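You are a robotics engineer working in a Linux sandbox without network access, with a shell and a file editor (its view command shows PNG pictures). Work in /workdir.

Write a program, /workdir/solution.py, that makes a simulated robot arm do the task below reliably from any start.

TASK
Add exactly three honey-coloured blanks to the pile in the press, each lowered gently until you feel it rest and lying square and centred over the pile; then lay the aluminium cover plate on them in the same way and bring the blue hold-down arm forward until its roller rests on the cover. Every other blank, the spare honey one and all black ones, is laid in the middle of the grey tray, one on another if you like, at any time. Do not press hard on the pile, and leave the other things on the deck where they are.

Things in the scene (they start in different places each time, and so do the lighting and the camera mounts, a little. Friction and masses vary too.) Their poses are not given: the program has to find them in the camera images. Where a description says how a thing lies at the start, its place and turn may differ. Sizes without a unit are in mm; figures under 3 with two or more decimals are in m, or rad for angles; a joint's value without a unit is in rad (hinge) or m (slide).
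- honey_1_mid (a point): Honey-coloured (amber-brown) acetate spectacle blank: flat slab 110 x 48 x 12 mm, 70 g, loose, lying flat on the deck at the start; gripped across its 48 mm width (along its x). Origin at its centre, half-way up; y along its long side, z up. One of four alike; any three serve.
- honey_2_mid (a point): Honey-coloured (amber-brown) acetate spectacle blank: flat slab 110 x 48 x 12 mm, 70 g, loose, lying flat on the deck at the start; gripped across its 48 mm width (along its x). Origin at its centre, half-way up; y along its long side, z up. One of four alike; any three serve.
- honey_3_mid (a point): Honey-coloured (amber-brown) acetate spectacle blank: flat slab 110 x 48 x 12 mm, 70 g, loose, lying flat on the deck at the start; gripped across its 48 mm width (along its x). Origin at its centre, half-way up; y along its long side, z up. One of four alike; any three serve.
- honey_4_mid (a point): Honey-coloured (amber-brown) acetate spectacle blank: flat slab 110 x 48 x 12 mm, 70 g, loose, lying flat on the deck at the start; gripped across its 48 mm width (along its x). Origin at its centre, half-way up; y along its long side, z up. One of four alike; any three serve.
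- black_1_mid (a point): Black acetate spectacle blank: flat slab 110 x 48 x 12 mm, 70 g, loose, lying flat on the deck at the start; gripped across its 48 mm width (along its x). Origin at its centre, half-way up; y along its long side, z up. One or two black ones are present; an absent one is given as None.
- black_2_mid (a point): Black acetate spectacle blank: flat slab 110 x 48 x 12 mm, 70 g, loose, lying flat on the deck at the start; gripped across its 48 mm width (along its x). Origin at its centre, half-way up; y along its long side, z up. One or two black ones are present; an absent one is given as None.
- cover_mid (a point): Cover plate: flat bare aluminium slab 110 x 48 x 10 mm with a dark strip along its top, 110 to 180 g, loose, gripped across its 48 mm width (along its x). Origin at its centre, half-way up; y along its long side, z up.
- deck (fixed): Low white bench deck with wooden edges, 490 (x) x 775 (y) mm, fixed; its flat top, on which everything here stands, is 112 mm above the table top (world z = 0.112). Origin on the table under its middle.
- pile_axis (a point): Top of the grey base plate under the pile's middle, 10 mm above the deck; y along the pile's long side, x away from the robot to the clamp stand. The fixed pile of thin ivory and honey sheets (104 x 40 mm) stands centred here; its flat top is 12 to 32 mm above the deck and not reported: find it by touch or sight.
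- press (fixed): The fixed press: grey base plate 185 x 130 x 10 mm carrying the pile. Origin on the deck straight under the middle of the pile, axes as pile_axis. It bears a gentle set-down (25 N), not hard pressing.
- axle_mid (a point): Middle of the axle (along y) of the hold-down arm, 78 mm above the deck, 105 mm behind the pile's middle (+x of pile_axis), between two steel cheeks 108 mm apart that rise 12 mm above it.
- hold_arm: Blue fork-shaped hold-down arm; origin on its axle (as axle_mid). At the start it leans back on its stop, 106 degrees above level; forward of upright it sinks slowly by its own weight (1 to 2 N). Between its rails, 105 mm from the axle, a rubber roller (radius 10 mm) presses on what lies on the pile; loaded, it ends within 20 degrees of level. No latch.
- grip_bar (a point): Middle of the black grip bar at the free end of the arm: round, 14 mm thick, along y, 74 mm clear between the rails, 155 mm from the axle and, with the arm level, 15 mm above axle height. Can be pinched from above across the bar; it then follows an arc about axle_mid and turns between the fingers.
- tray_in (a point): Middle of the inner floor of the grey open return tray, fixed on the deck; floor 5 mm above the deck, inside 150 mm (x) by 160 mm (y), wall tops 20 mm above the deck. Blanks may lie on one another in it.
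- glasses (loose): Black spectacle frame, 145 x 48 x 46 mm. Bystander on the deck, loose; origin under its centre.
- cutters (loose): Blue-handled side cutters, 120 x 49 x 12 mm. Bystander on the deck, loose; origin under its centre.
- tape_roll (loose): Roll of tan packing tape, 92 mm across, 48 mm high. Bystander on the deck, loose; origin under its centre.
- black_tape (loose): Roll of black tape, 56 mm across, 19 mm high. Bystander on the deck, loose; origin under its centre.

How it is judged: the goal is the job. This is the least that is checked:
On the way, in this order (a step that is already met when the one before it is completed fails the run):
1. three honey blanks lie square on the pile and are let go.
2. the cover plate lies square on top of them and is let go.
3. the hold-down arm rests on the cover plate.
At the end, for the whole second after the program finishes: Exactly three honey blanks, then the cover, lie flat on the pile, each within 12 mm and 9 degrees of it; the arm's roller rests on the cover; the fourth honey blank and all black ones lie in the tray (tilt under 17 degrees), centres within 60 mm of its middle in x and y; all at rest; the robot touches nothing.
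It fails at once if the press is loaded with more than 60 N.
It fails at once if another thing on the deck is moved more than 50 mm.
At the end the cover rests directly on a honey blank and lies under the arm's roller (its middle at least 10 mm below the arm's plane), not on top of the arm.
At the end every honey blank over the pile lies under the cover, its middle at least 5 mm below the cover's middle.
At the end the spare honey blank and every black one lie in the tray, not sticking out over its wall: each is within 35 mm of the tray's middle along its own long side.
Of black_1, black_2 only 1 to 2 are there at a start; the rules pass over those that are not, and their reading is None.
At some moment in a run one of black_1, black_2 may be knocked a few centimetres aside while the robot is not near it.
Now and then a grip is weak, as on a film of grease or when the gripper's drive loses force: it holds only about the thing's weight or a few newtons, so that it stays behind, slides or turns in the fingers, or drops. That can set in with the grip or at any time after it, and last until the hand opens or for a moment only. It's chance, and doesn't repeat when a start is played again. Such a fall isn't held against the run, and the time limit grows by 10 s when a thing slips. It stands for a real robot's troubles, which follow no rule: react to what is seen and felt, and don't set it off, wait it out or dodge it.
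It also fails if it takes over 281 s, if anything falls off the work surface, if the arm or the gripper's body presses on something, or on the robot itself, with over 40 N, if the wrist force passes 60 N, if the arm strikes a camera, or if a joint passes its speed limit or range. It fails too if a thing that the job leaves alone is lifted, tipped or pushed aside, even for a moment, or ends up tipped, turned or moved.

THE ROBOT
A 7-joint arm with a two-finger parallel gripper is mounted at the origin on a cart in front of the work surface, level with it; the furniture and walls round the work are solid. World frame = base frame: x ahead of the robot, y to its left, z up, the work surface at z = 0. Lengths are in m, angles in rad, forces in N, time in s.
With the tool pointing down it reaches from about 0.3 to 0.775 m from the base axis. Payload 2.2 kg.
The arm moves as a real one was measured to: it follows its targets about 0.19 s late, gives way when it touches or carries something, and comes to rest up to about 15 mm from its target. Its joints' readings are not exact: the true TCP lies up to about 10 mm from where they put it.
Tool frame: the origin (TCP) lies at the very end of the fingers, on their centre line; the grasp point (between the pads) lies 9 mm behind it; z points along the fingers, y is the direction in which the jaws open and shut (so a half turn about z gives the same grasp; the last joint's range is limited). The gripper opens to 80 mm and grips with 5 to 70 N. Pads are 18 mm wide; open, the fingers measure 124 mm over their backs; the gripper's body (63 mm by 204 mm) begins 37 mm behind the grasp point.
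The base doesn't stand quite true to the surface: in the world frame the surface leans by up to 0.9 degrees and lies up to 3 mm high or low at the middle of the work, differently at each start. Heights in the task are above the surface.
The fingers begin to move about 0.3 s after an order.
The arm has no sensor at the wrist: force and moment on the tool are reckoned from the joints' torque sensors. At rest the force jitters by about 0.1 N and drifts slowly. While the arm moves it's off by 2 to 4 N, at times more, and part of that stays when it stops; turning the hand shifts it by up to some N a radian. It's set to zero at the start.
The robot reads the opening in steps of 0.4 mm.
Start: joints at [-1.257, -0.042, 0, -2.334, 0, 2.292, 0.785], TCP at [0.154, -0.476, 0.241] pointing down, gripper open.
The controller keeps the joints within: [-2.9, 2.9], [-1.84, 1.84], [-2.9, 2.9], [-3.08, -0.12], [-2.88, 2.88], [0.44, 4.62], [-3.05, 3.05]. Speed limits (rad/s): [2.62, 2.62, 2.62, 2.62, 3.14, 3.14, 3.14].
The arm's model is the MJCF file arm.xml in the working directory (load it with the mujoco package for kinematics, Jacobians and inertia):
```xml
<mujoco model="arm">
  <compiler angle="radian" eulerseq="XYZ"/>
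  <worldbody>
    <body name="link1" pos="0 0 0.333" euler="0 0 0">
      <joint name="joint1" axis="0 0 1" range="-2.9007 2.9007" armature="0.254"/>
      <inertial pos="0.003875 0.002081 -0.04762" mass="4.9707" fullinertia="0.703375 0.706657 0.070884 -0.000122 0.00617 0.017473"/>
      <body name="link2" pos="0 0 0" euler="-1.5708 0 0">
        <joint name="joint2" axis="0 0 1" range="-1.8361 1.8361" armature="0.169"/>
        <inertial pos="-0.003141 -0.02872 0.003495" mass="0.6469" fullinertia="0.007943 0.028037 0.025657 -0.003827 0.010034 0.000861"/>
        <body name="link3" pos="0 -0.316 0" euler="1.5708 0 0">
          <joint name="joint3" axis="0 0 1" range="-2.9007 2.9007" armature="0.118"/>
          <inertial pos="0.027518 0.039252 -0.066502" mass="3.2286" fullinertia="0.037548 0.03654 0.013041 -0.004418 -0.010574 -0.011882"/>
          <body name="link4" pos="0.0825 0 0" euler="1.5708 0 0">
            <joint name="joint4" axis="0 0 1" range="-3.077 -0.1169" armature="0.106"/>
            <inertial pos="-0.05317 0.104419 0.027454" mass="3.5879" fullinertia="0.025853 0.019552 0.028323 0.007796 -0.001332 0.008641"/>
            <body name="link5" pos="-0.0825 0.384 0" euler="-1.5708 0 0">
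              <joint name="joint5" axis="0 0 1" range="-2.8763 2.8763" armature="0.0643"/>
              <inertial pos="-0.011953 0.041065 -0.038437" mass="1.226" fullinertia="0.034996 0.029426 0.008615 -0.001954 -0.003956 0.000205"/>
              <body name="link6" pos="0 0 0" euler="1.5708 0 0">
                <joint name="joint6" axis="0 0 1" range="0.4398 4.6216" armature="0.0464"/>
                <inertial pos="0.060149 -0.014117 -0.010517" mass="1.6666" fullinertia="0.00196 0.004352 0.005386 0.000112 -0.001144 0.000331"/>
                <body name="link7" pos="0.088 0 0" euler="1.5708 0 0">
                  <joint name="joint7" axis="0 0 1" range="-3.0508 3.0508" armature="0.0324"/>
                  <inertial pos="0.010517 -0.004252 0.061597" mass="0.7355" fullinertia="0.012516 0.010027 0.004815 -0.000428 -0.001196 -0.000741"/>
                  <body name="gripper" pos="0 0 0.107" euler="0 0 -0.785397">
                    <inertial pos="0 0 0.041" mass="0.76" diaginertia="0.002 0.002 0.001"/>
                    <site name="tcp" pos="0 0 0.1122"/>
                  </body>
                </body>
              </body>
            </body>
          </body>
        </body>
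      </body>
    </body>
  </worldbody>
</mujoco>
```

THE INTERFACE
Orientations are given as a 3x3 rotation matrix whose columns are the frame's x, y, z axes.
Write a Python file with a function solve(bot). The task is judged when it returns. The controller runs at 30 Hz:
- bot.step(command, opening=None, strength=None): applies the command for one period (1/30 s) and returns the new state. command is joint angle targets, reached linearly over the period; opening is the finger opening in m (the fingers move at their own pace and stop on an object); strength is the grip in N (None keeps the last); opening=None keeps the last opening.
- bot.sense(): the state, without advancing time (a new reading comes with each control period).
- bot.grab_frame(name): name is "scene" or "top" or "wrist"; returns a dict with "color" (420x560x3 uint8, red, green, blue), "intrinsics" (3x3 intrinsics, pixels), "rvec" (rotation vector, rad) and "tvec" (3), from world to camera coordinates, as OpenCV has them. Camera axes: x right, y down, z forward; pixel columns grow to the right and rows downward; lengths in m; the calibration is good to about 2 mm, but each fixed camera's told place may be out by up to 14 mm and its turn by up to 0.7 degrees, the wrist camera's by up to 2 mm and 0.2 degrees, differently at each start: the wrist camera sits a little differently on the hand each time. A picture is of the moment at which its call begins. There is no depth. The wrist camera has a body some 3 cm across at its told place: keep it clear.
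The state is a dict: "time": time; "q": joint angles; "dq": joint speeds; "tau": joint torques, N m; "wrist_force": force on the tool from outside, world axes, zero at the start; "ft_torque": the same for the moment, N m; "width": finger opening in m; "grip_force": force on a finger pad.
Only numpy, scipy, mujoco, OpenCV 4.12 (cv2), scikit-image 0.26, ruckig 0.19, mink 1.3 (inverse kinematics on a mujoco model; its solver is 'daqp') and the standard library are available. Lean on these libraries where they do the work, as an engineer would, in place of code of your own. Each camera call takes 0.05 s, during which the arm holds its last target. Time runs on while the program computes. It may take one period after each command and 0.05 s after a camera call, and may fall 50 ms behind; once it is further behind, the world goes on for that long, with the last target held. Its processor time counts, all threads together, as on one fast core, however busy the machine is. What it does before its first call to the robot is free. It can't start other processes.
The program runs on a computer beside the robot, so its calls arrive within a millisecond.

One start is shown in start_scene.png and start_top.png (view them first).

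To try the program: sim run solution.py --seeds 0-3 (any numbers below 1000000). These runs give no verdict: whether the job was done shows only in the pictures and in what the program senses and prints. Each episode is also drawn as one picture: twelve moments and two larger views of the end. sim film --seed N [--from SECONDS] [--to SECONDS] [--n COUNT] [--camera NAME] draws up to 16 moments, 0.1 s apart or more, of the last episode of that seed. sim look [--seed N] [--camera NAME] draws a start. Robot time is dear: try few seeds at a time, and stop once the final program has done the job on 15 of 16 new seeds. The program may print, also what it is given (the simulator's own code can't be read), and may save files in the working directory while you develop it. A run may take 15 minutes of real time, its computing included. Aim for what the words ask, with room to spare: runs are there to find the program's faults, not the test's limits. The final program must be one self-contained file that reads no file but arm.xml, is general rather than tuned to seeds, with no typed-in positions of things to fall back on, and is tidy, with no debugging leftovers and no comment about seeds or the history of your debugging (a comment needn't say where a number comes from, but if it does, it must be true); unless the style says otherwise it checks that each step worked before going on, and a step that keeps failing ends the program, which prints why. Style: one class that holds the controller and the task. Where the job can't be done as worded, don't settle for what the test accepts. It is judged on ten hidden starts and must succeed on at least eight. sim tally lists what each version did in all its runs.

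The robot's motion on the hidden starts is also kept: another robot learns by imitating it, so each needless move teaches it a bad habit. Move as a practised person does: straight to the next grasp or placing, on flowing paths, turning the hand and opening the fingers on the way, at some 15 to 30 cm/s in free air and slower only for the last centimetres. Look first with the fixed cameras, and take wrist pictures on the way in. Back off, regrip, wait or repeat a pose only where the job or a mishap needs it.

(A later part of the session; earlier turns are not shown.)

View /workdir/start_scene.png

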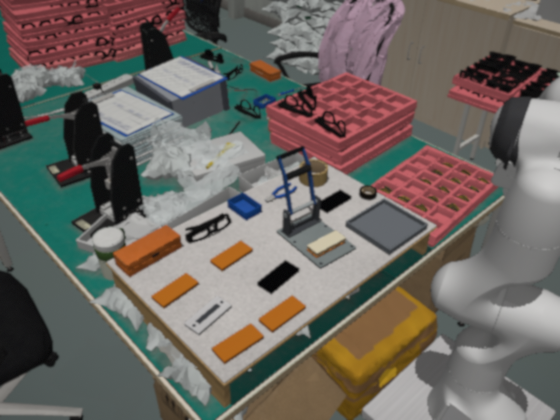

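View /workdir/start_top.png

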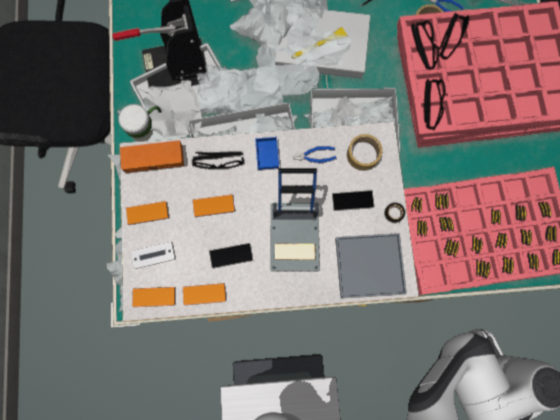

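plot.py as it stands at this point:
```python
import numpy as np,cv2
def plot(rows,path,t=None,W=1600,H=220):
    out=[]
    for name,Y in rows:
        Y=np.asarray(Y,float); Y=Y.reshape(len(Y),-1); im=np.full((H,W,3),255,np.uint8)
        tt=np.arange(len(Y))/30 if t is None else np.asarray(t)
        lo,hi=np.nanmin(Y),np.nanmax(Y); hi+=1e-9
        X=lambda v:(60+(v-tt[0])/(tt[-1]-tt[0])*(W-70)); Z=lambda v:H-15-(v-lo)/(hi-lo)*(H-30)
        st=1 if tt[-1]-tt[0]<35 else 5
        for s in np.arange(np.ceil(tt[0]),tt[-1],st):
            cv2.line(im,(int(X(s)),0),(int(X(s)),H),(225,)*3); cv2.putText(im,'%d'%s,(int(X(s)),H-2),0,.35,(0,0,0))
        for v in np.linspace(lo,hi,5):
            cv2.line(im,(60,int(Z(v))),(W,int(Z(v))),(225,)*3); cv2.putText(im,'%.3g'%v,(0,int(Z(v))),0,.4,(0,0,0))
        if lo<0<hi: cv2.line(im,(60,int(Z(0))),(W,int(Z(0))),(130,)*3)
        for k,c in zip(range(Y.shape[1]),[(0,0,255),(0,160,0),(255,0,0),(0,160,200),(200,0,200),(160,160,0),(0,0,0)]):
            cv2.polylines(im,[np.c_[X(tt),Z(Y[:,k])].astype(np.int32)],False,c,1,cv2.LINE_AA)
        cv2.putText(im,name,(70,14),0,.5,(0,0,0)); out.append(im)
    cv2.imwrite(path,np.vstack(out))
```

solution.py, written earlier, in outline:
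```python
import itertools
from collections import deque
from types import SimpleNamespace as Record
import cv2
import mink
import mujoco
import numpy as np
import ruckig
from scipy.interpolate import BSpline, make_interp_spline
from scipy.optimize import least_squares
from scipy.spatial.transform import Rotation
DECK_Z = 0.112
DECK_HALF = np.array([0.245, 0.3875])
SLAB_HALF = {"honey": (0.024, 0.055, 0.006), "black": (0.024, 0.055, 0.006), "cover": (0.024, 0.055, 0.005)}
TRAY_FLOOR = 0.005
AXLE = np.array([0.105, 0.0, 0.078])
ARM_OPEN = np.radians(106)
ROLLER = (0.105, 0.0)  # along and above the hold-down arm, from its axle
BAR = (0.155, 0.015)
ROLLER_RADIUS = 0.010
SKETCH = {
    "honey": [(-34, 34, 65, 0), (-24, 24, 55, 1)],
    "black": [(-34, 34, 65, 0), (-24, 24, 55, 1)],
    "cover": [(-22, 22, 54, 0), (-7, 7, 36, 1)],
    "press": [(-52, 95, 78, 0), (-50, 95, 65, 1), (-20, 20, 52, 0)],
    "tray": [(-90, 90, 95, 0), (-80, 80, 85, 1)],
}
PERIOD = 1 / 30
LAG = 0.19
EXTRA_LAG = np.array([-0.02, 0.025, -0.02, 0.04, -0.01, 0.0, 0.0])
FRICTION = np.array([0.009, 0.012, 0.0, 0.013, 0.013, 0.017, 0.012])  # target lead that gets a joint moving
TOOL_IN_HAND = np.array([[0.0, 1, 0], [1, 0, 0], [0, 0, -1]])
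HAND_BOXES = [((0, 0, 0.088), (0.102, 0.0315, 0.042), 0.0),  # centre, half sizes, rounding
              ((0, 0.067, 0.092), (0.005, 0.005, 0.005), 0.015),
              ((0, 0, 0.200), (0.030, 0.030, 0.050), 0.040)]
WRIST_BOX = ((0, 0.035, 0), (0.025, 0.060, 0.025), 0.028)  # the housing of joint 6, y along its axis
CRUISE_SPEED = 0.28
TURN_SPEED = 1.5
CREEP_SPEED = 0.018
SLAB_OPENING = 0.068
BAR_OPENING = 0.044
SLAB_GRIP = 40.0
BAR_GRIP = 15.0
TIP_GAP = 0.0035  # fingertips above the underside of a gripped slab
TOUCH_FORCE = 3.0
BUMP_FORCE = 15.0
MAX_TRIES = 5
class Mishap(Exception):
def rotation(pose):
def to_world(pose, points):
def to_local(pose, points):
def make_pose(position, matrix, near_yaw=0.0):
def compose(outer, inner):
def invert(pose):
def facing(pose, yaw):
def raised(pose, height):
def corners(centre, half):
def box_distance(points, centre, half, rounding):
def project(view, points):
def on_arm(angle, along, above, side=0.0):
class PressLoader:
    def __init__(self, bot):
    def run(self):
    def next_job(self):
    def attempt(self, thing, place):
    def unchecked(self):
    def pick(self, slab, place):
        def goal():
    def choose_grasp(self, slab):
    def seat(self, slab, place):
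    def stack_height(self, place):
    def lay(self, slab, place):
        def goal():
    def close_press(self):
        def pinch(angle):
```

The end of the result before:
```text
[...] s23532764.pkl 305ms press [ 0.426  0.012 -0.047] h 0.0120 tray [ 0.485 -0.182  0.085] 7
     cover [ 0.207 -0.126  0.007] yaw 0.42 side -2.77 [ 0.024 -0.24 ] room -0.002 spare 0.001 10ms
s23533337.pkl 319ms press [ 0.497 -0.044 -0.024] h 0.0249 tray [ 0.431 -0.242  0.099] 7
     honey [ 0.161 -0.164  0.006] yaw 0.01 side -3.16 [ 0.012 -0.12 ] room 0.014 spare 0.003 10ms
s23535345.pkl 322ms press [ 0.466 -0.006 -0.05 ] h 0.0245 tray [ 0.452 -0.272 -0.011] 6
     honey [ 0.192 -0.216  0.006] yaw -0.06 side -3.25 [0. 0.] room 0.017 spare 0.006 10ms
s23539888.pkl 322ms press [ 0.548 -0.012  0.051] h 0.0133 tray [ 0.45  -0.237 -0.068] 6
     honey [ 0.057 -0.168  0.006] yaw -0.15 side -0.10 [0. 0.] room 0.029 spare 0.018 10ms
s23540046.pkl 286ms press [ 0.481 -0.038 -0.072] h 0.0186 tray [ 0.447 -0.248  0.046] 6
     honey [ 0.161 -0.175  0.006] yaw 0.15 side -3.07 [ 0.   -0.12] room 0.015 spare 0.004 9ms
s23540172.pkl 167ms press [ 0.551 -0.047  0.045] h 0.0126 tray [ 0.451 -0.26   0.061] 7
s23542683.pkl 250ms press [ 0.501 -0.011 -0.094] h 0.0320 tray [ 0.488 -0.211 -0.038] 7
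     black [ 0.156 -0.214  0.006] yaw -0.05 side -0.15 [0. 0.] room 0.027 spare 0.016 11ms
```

```bash
cd /workdir; cat > probe2.py <<'E'
import sys; sys.path.insert(0,'/workdir')
import numpy as np, pickle
import solution as S
from solution import *
np.set_printoptions(precision=4,suppress=True,linewidth=170)
class P(PressLoader):
    log=[]
    def command(s,pose,stiff=True):
        super().command(pose,stiff); s.log.append((s.now,pose,s.due()[1],s.hand,s.state))
    def update(s,t,pose):
        super().update(t,pose); print('%.1f'%s.now,t.kind,pose,'floor %.4f'%t.floor)
    def at(s,u,v,z,side): return facing(compose(s.press.pose,[u,v,z,0,0,0]),side)
    def line(s,g,speed=.1): s.follow(np.linspace(s.pose,g,40),speed=speed)
    def push(s,z,side):
        s.line(s.at(-.012,0,z,side)); s.wait(.6,stiff=True)
        f0=np.mean(list(s.forces)[-6:],0)
        for u in np.arange(-.012,.016,.0004):
            s.command(s.at(u,0,z,side)); f=np.mean(list(s.forces)[-2:],0)-f0
            if np.linalg.norm(f)>5: break
        print('side',side,'z',z,'stopped at',to_local(s.press.pose,s.hand[:3]),'F',f)
        s.line(s.at(-.012,0,z,side))
def solve(bot):
    s=P(bot); s.survey(); print('scene floor',s.press.floor)
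    try:
        s.opening=.08
        s.travel(lambda:s.at(-.04,.02,.10,-np.pi),watch=[s.tray,s.press],headroom=.02)
        s.wait(.3,stiff=True);s.look_at_place(s.press)
        for z in(.045,.03,.018): s.push(z,-np.pi)
        s.line(s.at(-.04,0,.10,-np.pi)); s.line(s.at(-.04,0,.10,0),.2); s.wait(.4,stiff=True);s.look_at_place(s.press)
        for z in(.06,.045,.03,.018): s.push(z,0)
        s.line(s.at(-.01,0,.05,0)); s.opening=.01; s.wait(1.2,stiff=True)
        print(s.follow(np.linspace(s.pose,s.at(-.01,0,.005,0),40),creep=.03),'pile touch',to_local(s.press.pose,s.hand[:3]))
        s.opening=.068
        b=min([b for b in s.slabs if b.kind=='black'],key=lambda b:b.pose[0])
        s.travel(lambda:raised(b.pose,-.006),watch=[b],target=b,headroom=.085,doubt=.004)
        print('deck touch',to_local(b.pose,s.hand[:3]))
        b=min([b for b in s.slabs if b.kind=='honey'],key=lambda b:b.pose[0])
        s.travel(lambda:raised(b.pose,-.006),watch=[b],target=b,headroom=.085,doubt=.004)
        print('deck touch',to_local(b.pose,s.hand[:3]))
        b=s.slabs[-1]
        s.travel(lambda:raised(b.pose,-.005),watch=[b],target=b,headroom=.085,doubt=.004)
        print('deck touch',to_local(b.pose,s.hand[:3]))
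        s.wait(.5)
    finally: pickle.dump(s.log,open('/workdir/data/p2.pkl','wb'))
E
sim run probe2.py --seeds 0
cat > an3.py <<'E'
import pickle,numpy as np,sys
from plot import plot
log=pickle.load(open(sys.argv[1],'rb'))
if isinstance(log,dict): log=log['log']
if len(sys.argv)>2: log=[l for l in log if float(sys.argv[2])<l[0]<float(sys.argv[3])]
t=np.array([l[0] for l in log]);R,D,H=[np.array([l[k] for l in log]) for k in(1,2,3)]
F=np.array([l[4]['wrist_force'] for l in log])
plot([('xy',H[:,:2]),('z',np.c_[R[:,2],H[:,2]]),('err mm',(H-D)[:,:3]*1e3),('err deg',np.degrees(H-D)[:,3:]),('speed',np.linalg.norm(np.gradient(H[:,:3],t,axis=0),axis=1)),('F',F),('w, grip',[(l[4]['width']*1e3,l[4]['grip_force']) for l in log]),('dt',np.gradient(t))],'pics/a.png',t,H=190)
E
python an3.py data/p2.pkl
```

View /workdir/pics/a.png

```text
seed 0: ran (53.02 s, 0.18 s of it while the program computed)
  peaks (forces smoothed over 0.04 s; joint_speed as a share of its limit): {'wrist_N': 24.97, 'joint_speed': 0.49}
  printed:
    scene floor 0.019736608879969794
    2.1 press [ 0.4191 -0.0912  0.1161 -0.0992  0.      0.    ] floor 0.0202
    2.3 press [ 0.4204 -0.0913  0.1144 -0.1014  0.      0.    ] floor 0.0206
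    2.6 press [ 0.4201 -0.0925  0.1159 -0.096   0.      0.    ] floor 0.0195
    3.5 press [ 0.42   -0.0918  0.1152 -0.0978  0.      0.    ] floor 0.0203
    side -3.141592653589793 z 0.045 stopped at [ 0.0134 -0.0003  0.0449] F [ 0.8509  0.8363 -0.2487]
    side -3.141592653589793 z 0.03 stopped at [ 0.0132 -0.0004  0.03  ] F [ 0.3027 -0.3009 -1.1828]
    side -3.141592653589793 z 0.018 stopped at [ 0.0132 -0.0006  0.018 ] F [-0.7251  0.5233 -0.0144]
    21.3 press [ 0.4206 -0.0933  0.1149 -0.0963  0.      0.    ] floor 0.0205
    side 0 z 0.06 stopped at [0.0138 0.0003 0.0597] F [-1.6128 -0.6103 -0.1878]
    side 0 z 0.045 stopped at [ 0.0132 -0.0005  0.045 ] F [-1.6601  0.1017  0.4643]
    side 0 z 0.03 stopped at [ 0.0132 -0.0002  0.03  ] F [-1.6012 -0.4663  1.7754]
    side 0 z 0.018 stopped at [ 0.0132 -0.0005  0.018 ] F [ 0.5365 -1.1778 -0.1022]
    True pile touch [-0.009   0.0003  0.0243]
    43.8 black [0.5024 0.1053 0.1199 0.1807 0.     0.    ] floor 0.0220
    44.0 black [0.5019 0.104  0.1218 0.1808 0.     0.    ] floor 0.0220
    deck touch [ 0.0003 -0.0007 -0.0029]
    46.4 honey [ 0.3999  0.1319  0.1192 -0.2169  0.      0.    ] floor 0.0220
    46.6 honey [ 0.4018  0.1325  0.1225 -0.2164  0.      0.    ] floor 0.0220
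    deck touch [ 0.002  -0.0003 -0.004 ]
    49.4 cover [0.4142 0.3174 0.1233 0.054  0.     0.    ] floor 0.0220
    49.7 cover [0.4154 0.302  0.1231 0.0548 0.     0.    ] floor 0.0220
    deck touch [-0.0006 -0.     -0.0025]
seed 0 drawn, picture: /workdir/pics/film_14_0.png
1 run
```

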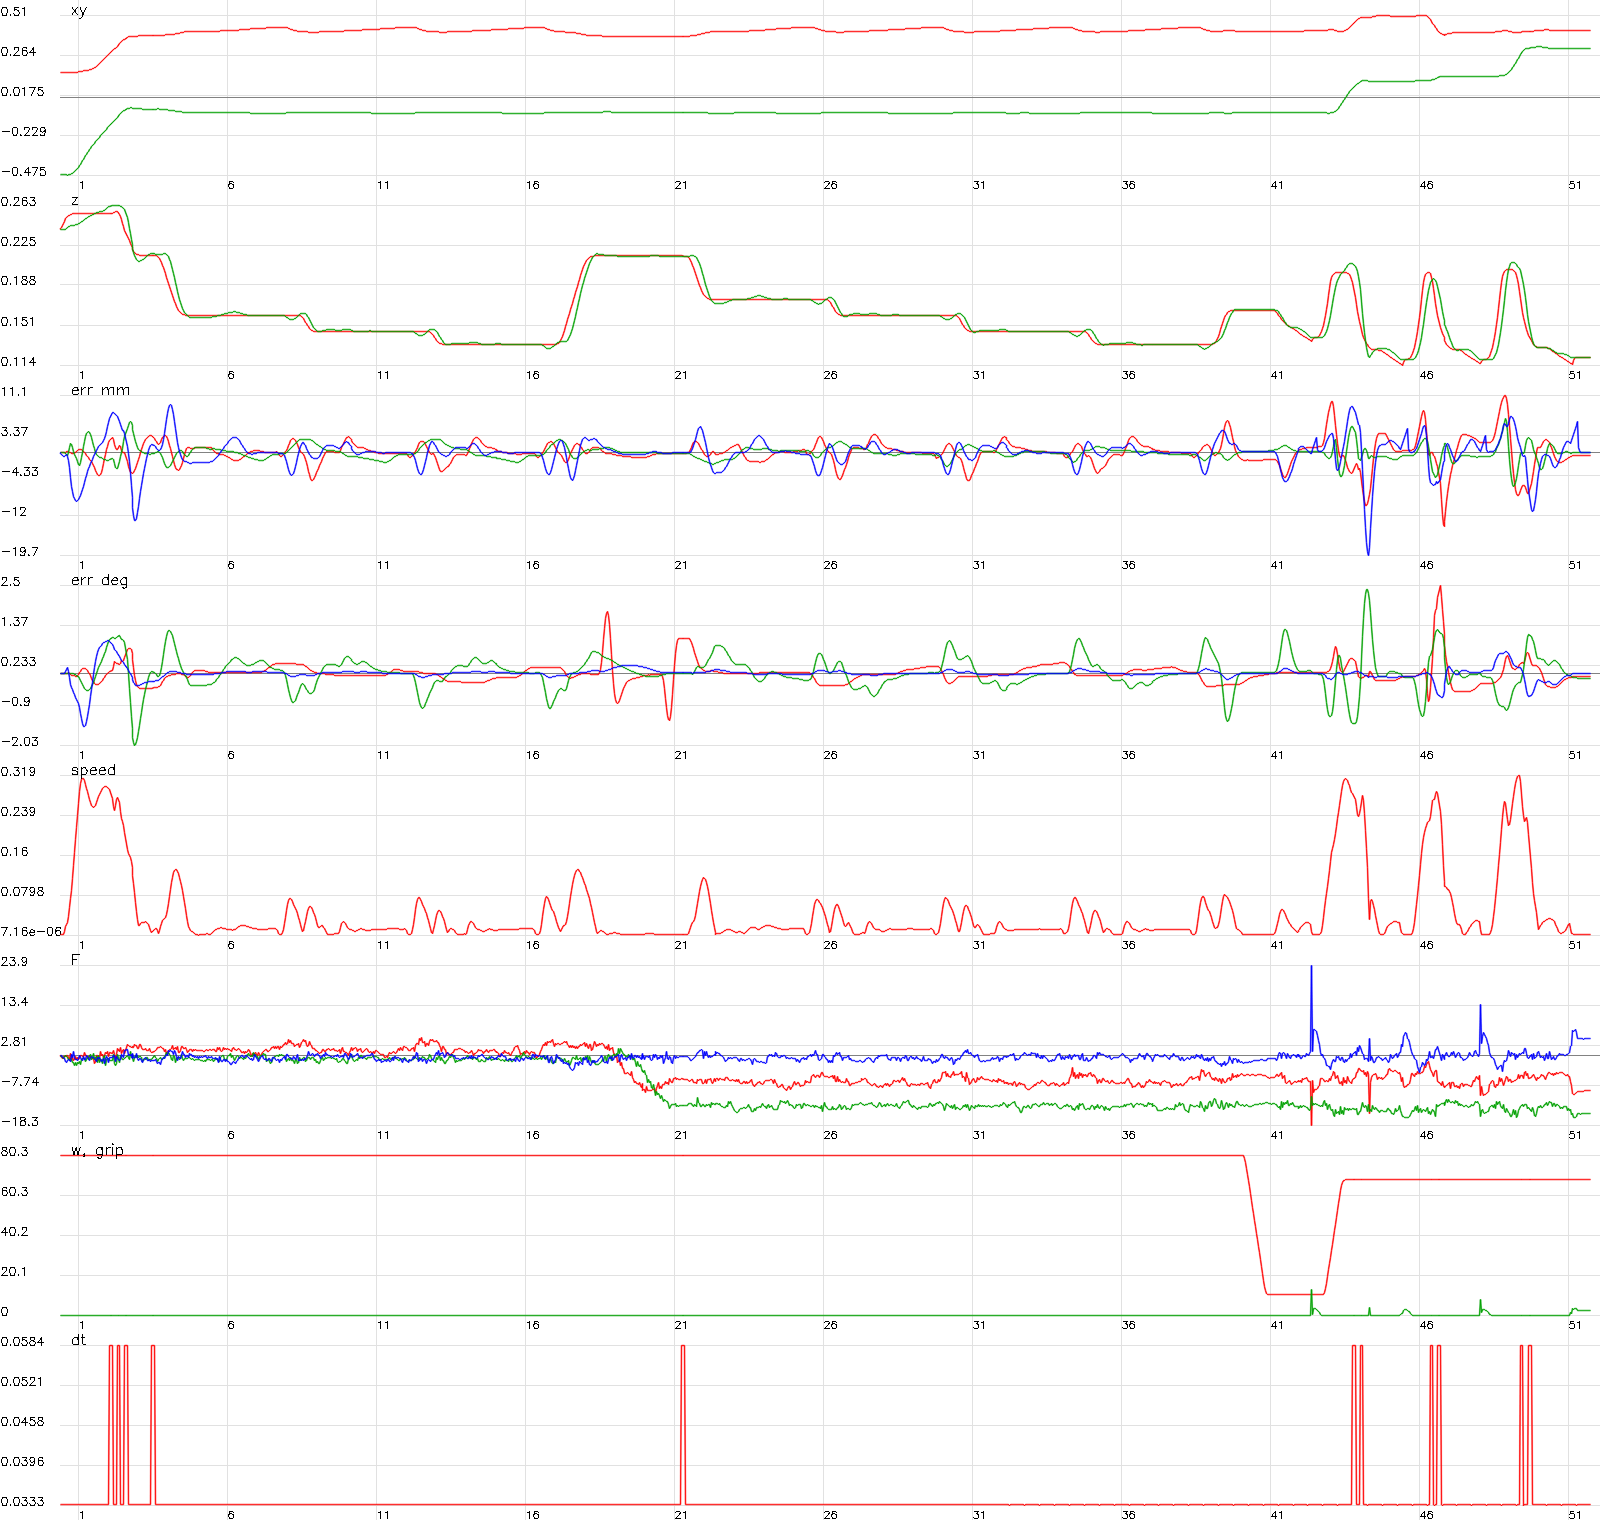

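```bash
cd /workdir; cat > ident.py <<'E'
import pickle,numpy as np,mujoco
from scipy.optimize import least_squares
from scipy.interpolate import CubicSpline
from plot import plot
np.set_printoptions(precision=3,suppress=True,linewidth=170)
log,pics=pickle.load(open('data/p1.pkl','rb'))
m=mujoco.MjModel.from_xml_path('arm.xml');d=mujoco.MjData(m)
t=np.array([l[2]['time'] for l in log]);C=np.array([l[1] for l in log]);Q=np.array([l[2]['q'] for l in log]);DQ=np.array([l[2]['dq'] for l in log])
from scipy.signal import savgol_filter
A=savgol_filter(DQ,7,3,deriv=1,delta=1/30,axis=0)
Ms=[];Js=[]
for q in Q:
    d.qpos[:]=q;mujoco.mj_forward(m,d);M=np.zeros((7,7));mujoco.mj_fullM(m,M,d.qM) if hasattr(d,'qM') else mujoco.mj_fullM(m,d,M)
    J=np.zeros((6,7));p=d.xpos[-1].copy();mujoco.mj_jac(m,d,J[:3],J[3:],p,m.nbody-1);Ms.append(M);Js.append(J)
Ms=np.array(Ms);Js=np.array(Js)
JT=np.einsum('nki,nkj->nij',Js[:,:3],Js[:,:3]);JR=np.einsum('nki,nkj->nij',Js[:,3:],Js[:,3:])
def sim(p):
    kq,kd,f,b=p[:7],p[7:14],p[14:21],p[21:28];kx,kr,dx,dr,delay=p[28:]
    K=np.diag(kq)+kx*JT+kr*JR;D=np.diag(kd)+dx*JT+dr*JR
    n=4;q=Q[0].copy();v=np.zeros(7);out=[q.copy()];fr=np.zeros(7)
    tt=(t[:-1,None]+np.diff(t)[:,None]*(np.arange(n)+1)/n);CC=np.stack([np.interp(tt-delay,t,C[:,j]) for j in range(7)],-1)
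    for i in range(len(t)-1):
        h=(t[i+1]-t[i])/n;H=Ms[i]+h*D[i]
        for k in range(n):
            r=Ms[i]@v+h*(K[i]@(CC[i,k]-q)+b)
            for _ in range(2): v=np.linalg.solve(H+np.diag(h*f/np.maximum(abs(v),.004)),r)
            q=q+h*v
        out.append(q)
    return np.array(out)
p0=np.r_[40,30,50,25,35,25,10, 4,6,5,5,3,2,1, 1,1,1,1,.8,.5,.3, np.zeros(7), 750,15,37,2,.04]
sc=np.r_[p0[:21]*.5,np.ones(7)*.5,p0[28:]*.5]
def res(x):
    e=sim(p0+x*sc)-Q
    return np.r_[(e[::2]*300).ravel(),np.einsum('nij,nj->ni',Js[::2,:3],e[::2]).ravel()*1000,x*1.5]
r=least_squares(res,np.zeros(len(p0)),diff_step=None,max_nfev=14,x_scale=1,jac='2-point');p=p0+r.x*sc
print(p[:7],p[7:14],p[14:21],p[21:28],p[28:],sep='\n');e=sim(p)-Q;ec=np.einsum('nij,nj->ni',Js[:,:3],e)
print(e.std(0)*1e3,ec.std(0)*1e3,abs(ec).max(0)*1e3);np.save('data/par.npy',p)
E
time OMP_NUM_THREADS=1 python ident.py
```

```text
Traceback (most recent call last):
  File "/workdir/ident.py", line 13, in <module>
    d.qpos[:]=q;mujoco.mj_forward(m,d);M=np.zeros((7,7));mujoco.mj_fullM(m,M,d.qM) if hasattr(d,'qM') else mujoco.mj_fullM(m,d,M)
                                                         ~~~~~~~~~~~~~~~^^^^^^^^^^
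TypeError: mj_fullM(): incompatible function arguments. The following argument types are supported:
    1. (m: mujoco._structs.MjModel, d: mujoco._structs.MjData, dst: typing.Annotated[numpy.typing.NDArray[numpy.float64], "[m, n]", "flags.writeable", "flags.c_contiguous"]) -> None

Invoked with: <mujoco._structs.MjModel object at 0x7f9063ce6670>, array([[0., 0., 0., 0., 0., 0., 0.],
       [0., 0., 0., 0., 0., 0., 0.],
       [0., 0., 0., 0., 0., 0., 0.],
       [0., 0., 0., 0., 0., 0., 0.],
       [0., 0., 0., 0., 0., 0., 0.],
       [0., 0., 0., 0., 0., 0., 0.],
       [0., 0., 0., 0., 0., 0., 0.]]), array([ 1.494,  1.926, -0.021,  1.29 , -0.02 ,  1.156,  1.149, -0.013, -0.841, -0.012,  0.092,  0.022, -0.028, -0.012, -0.026,  0.103, -0.   ,  0.174,  0.002, -0.132,
        0.002,  0.038, -0.002,  0.004, -0.002, -0.01 ,  0.001, -0.01 ])

real	0m1.301s
user	0m1.064s
sys	0m0.151s
```

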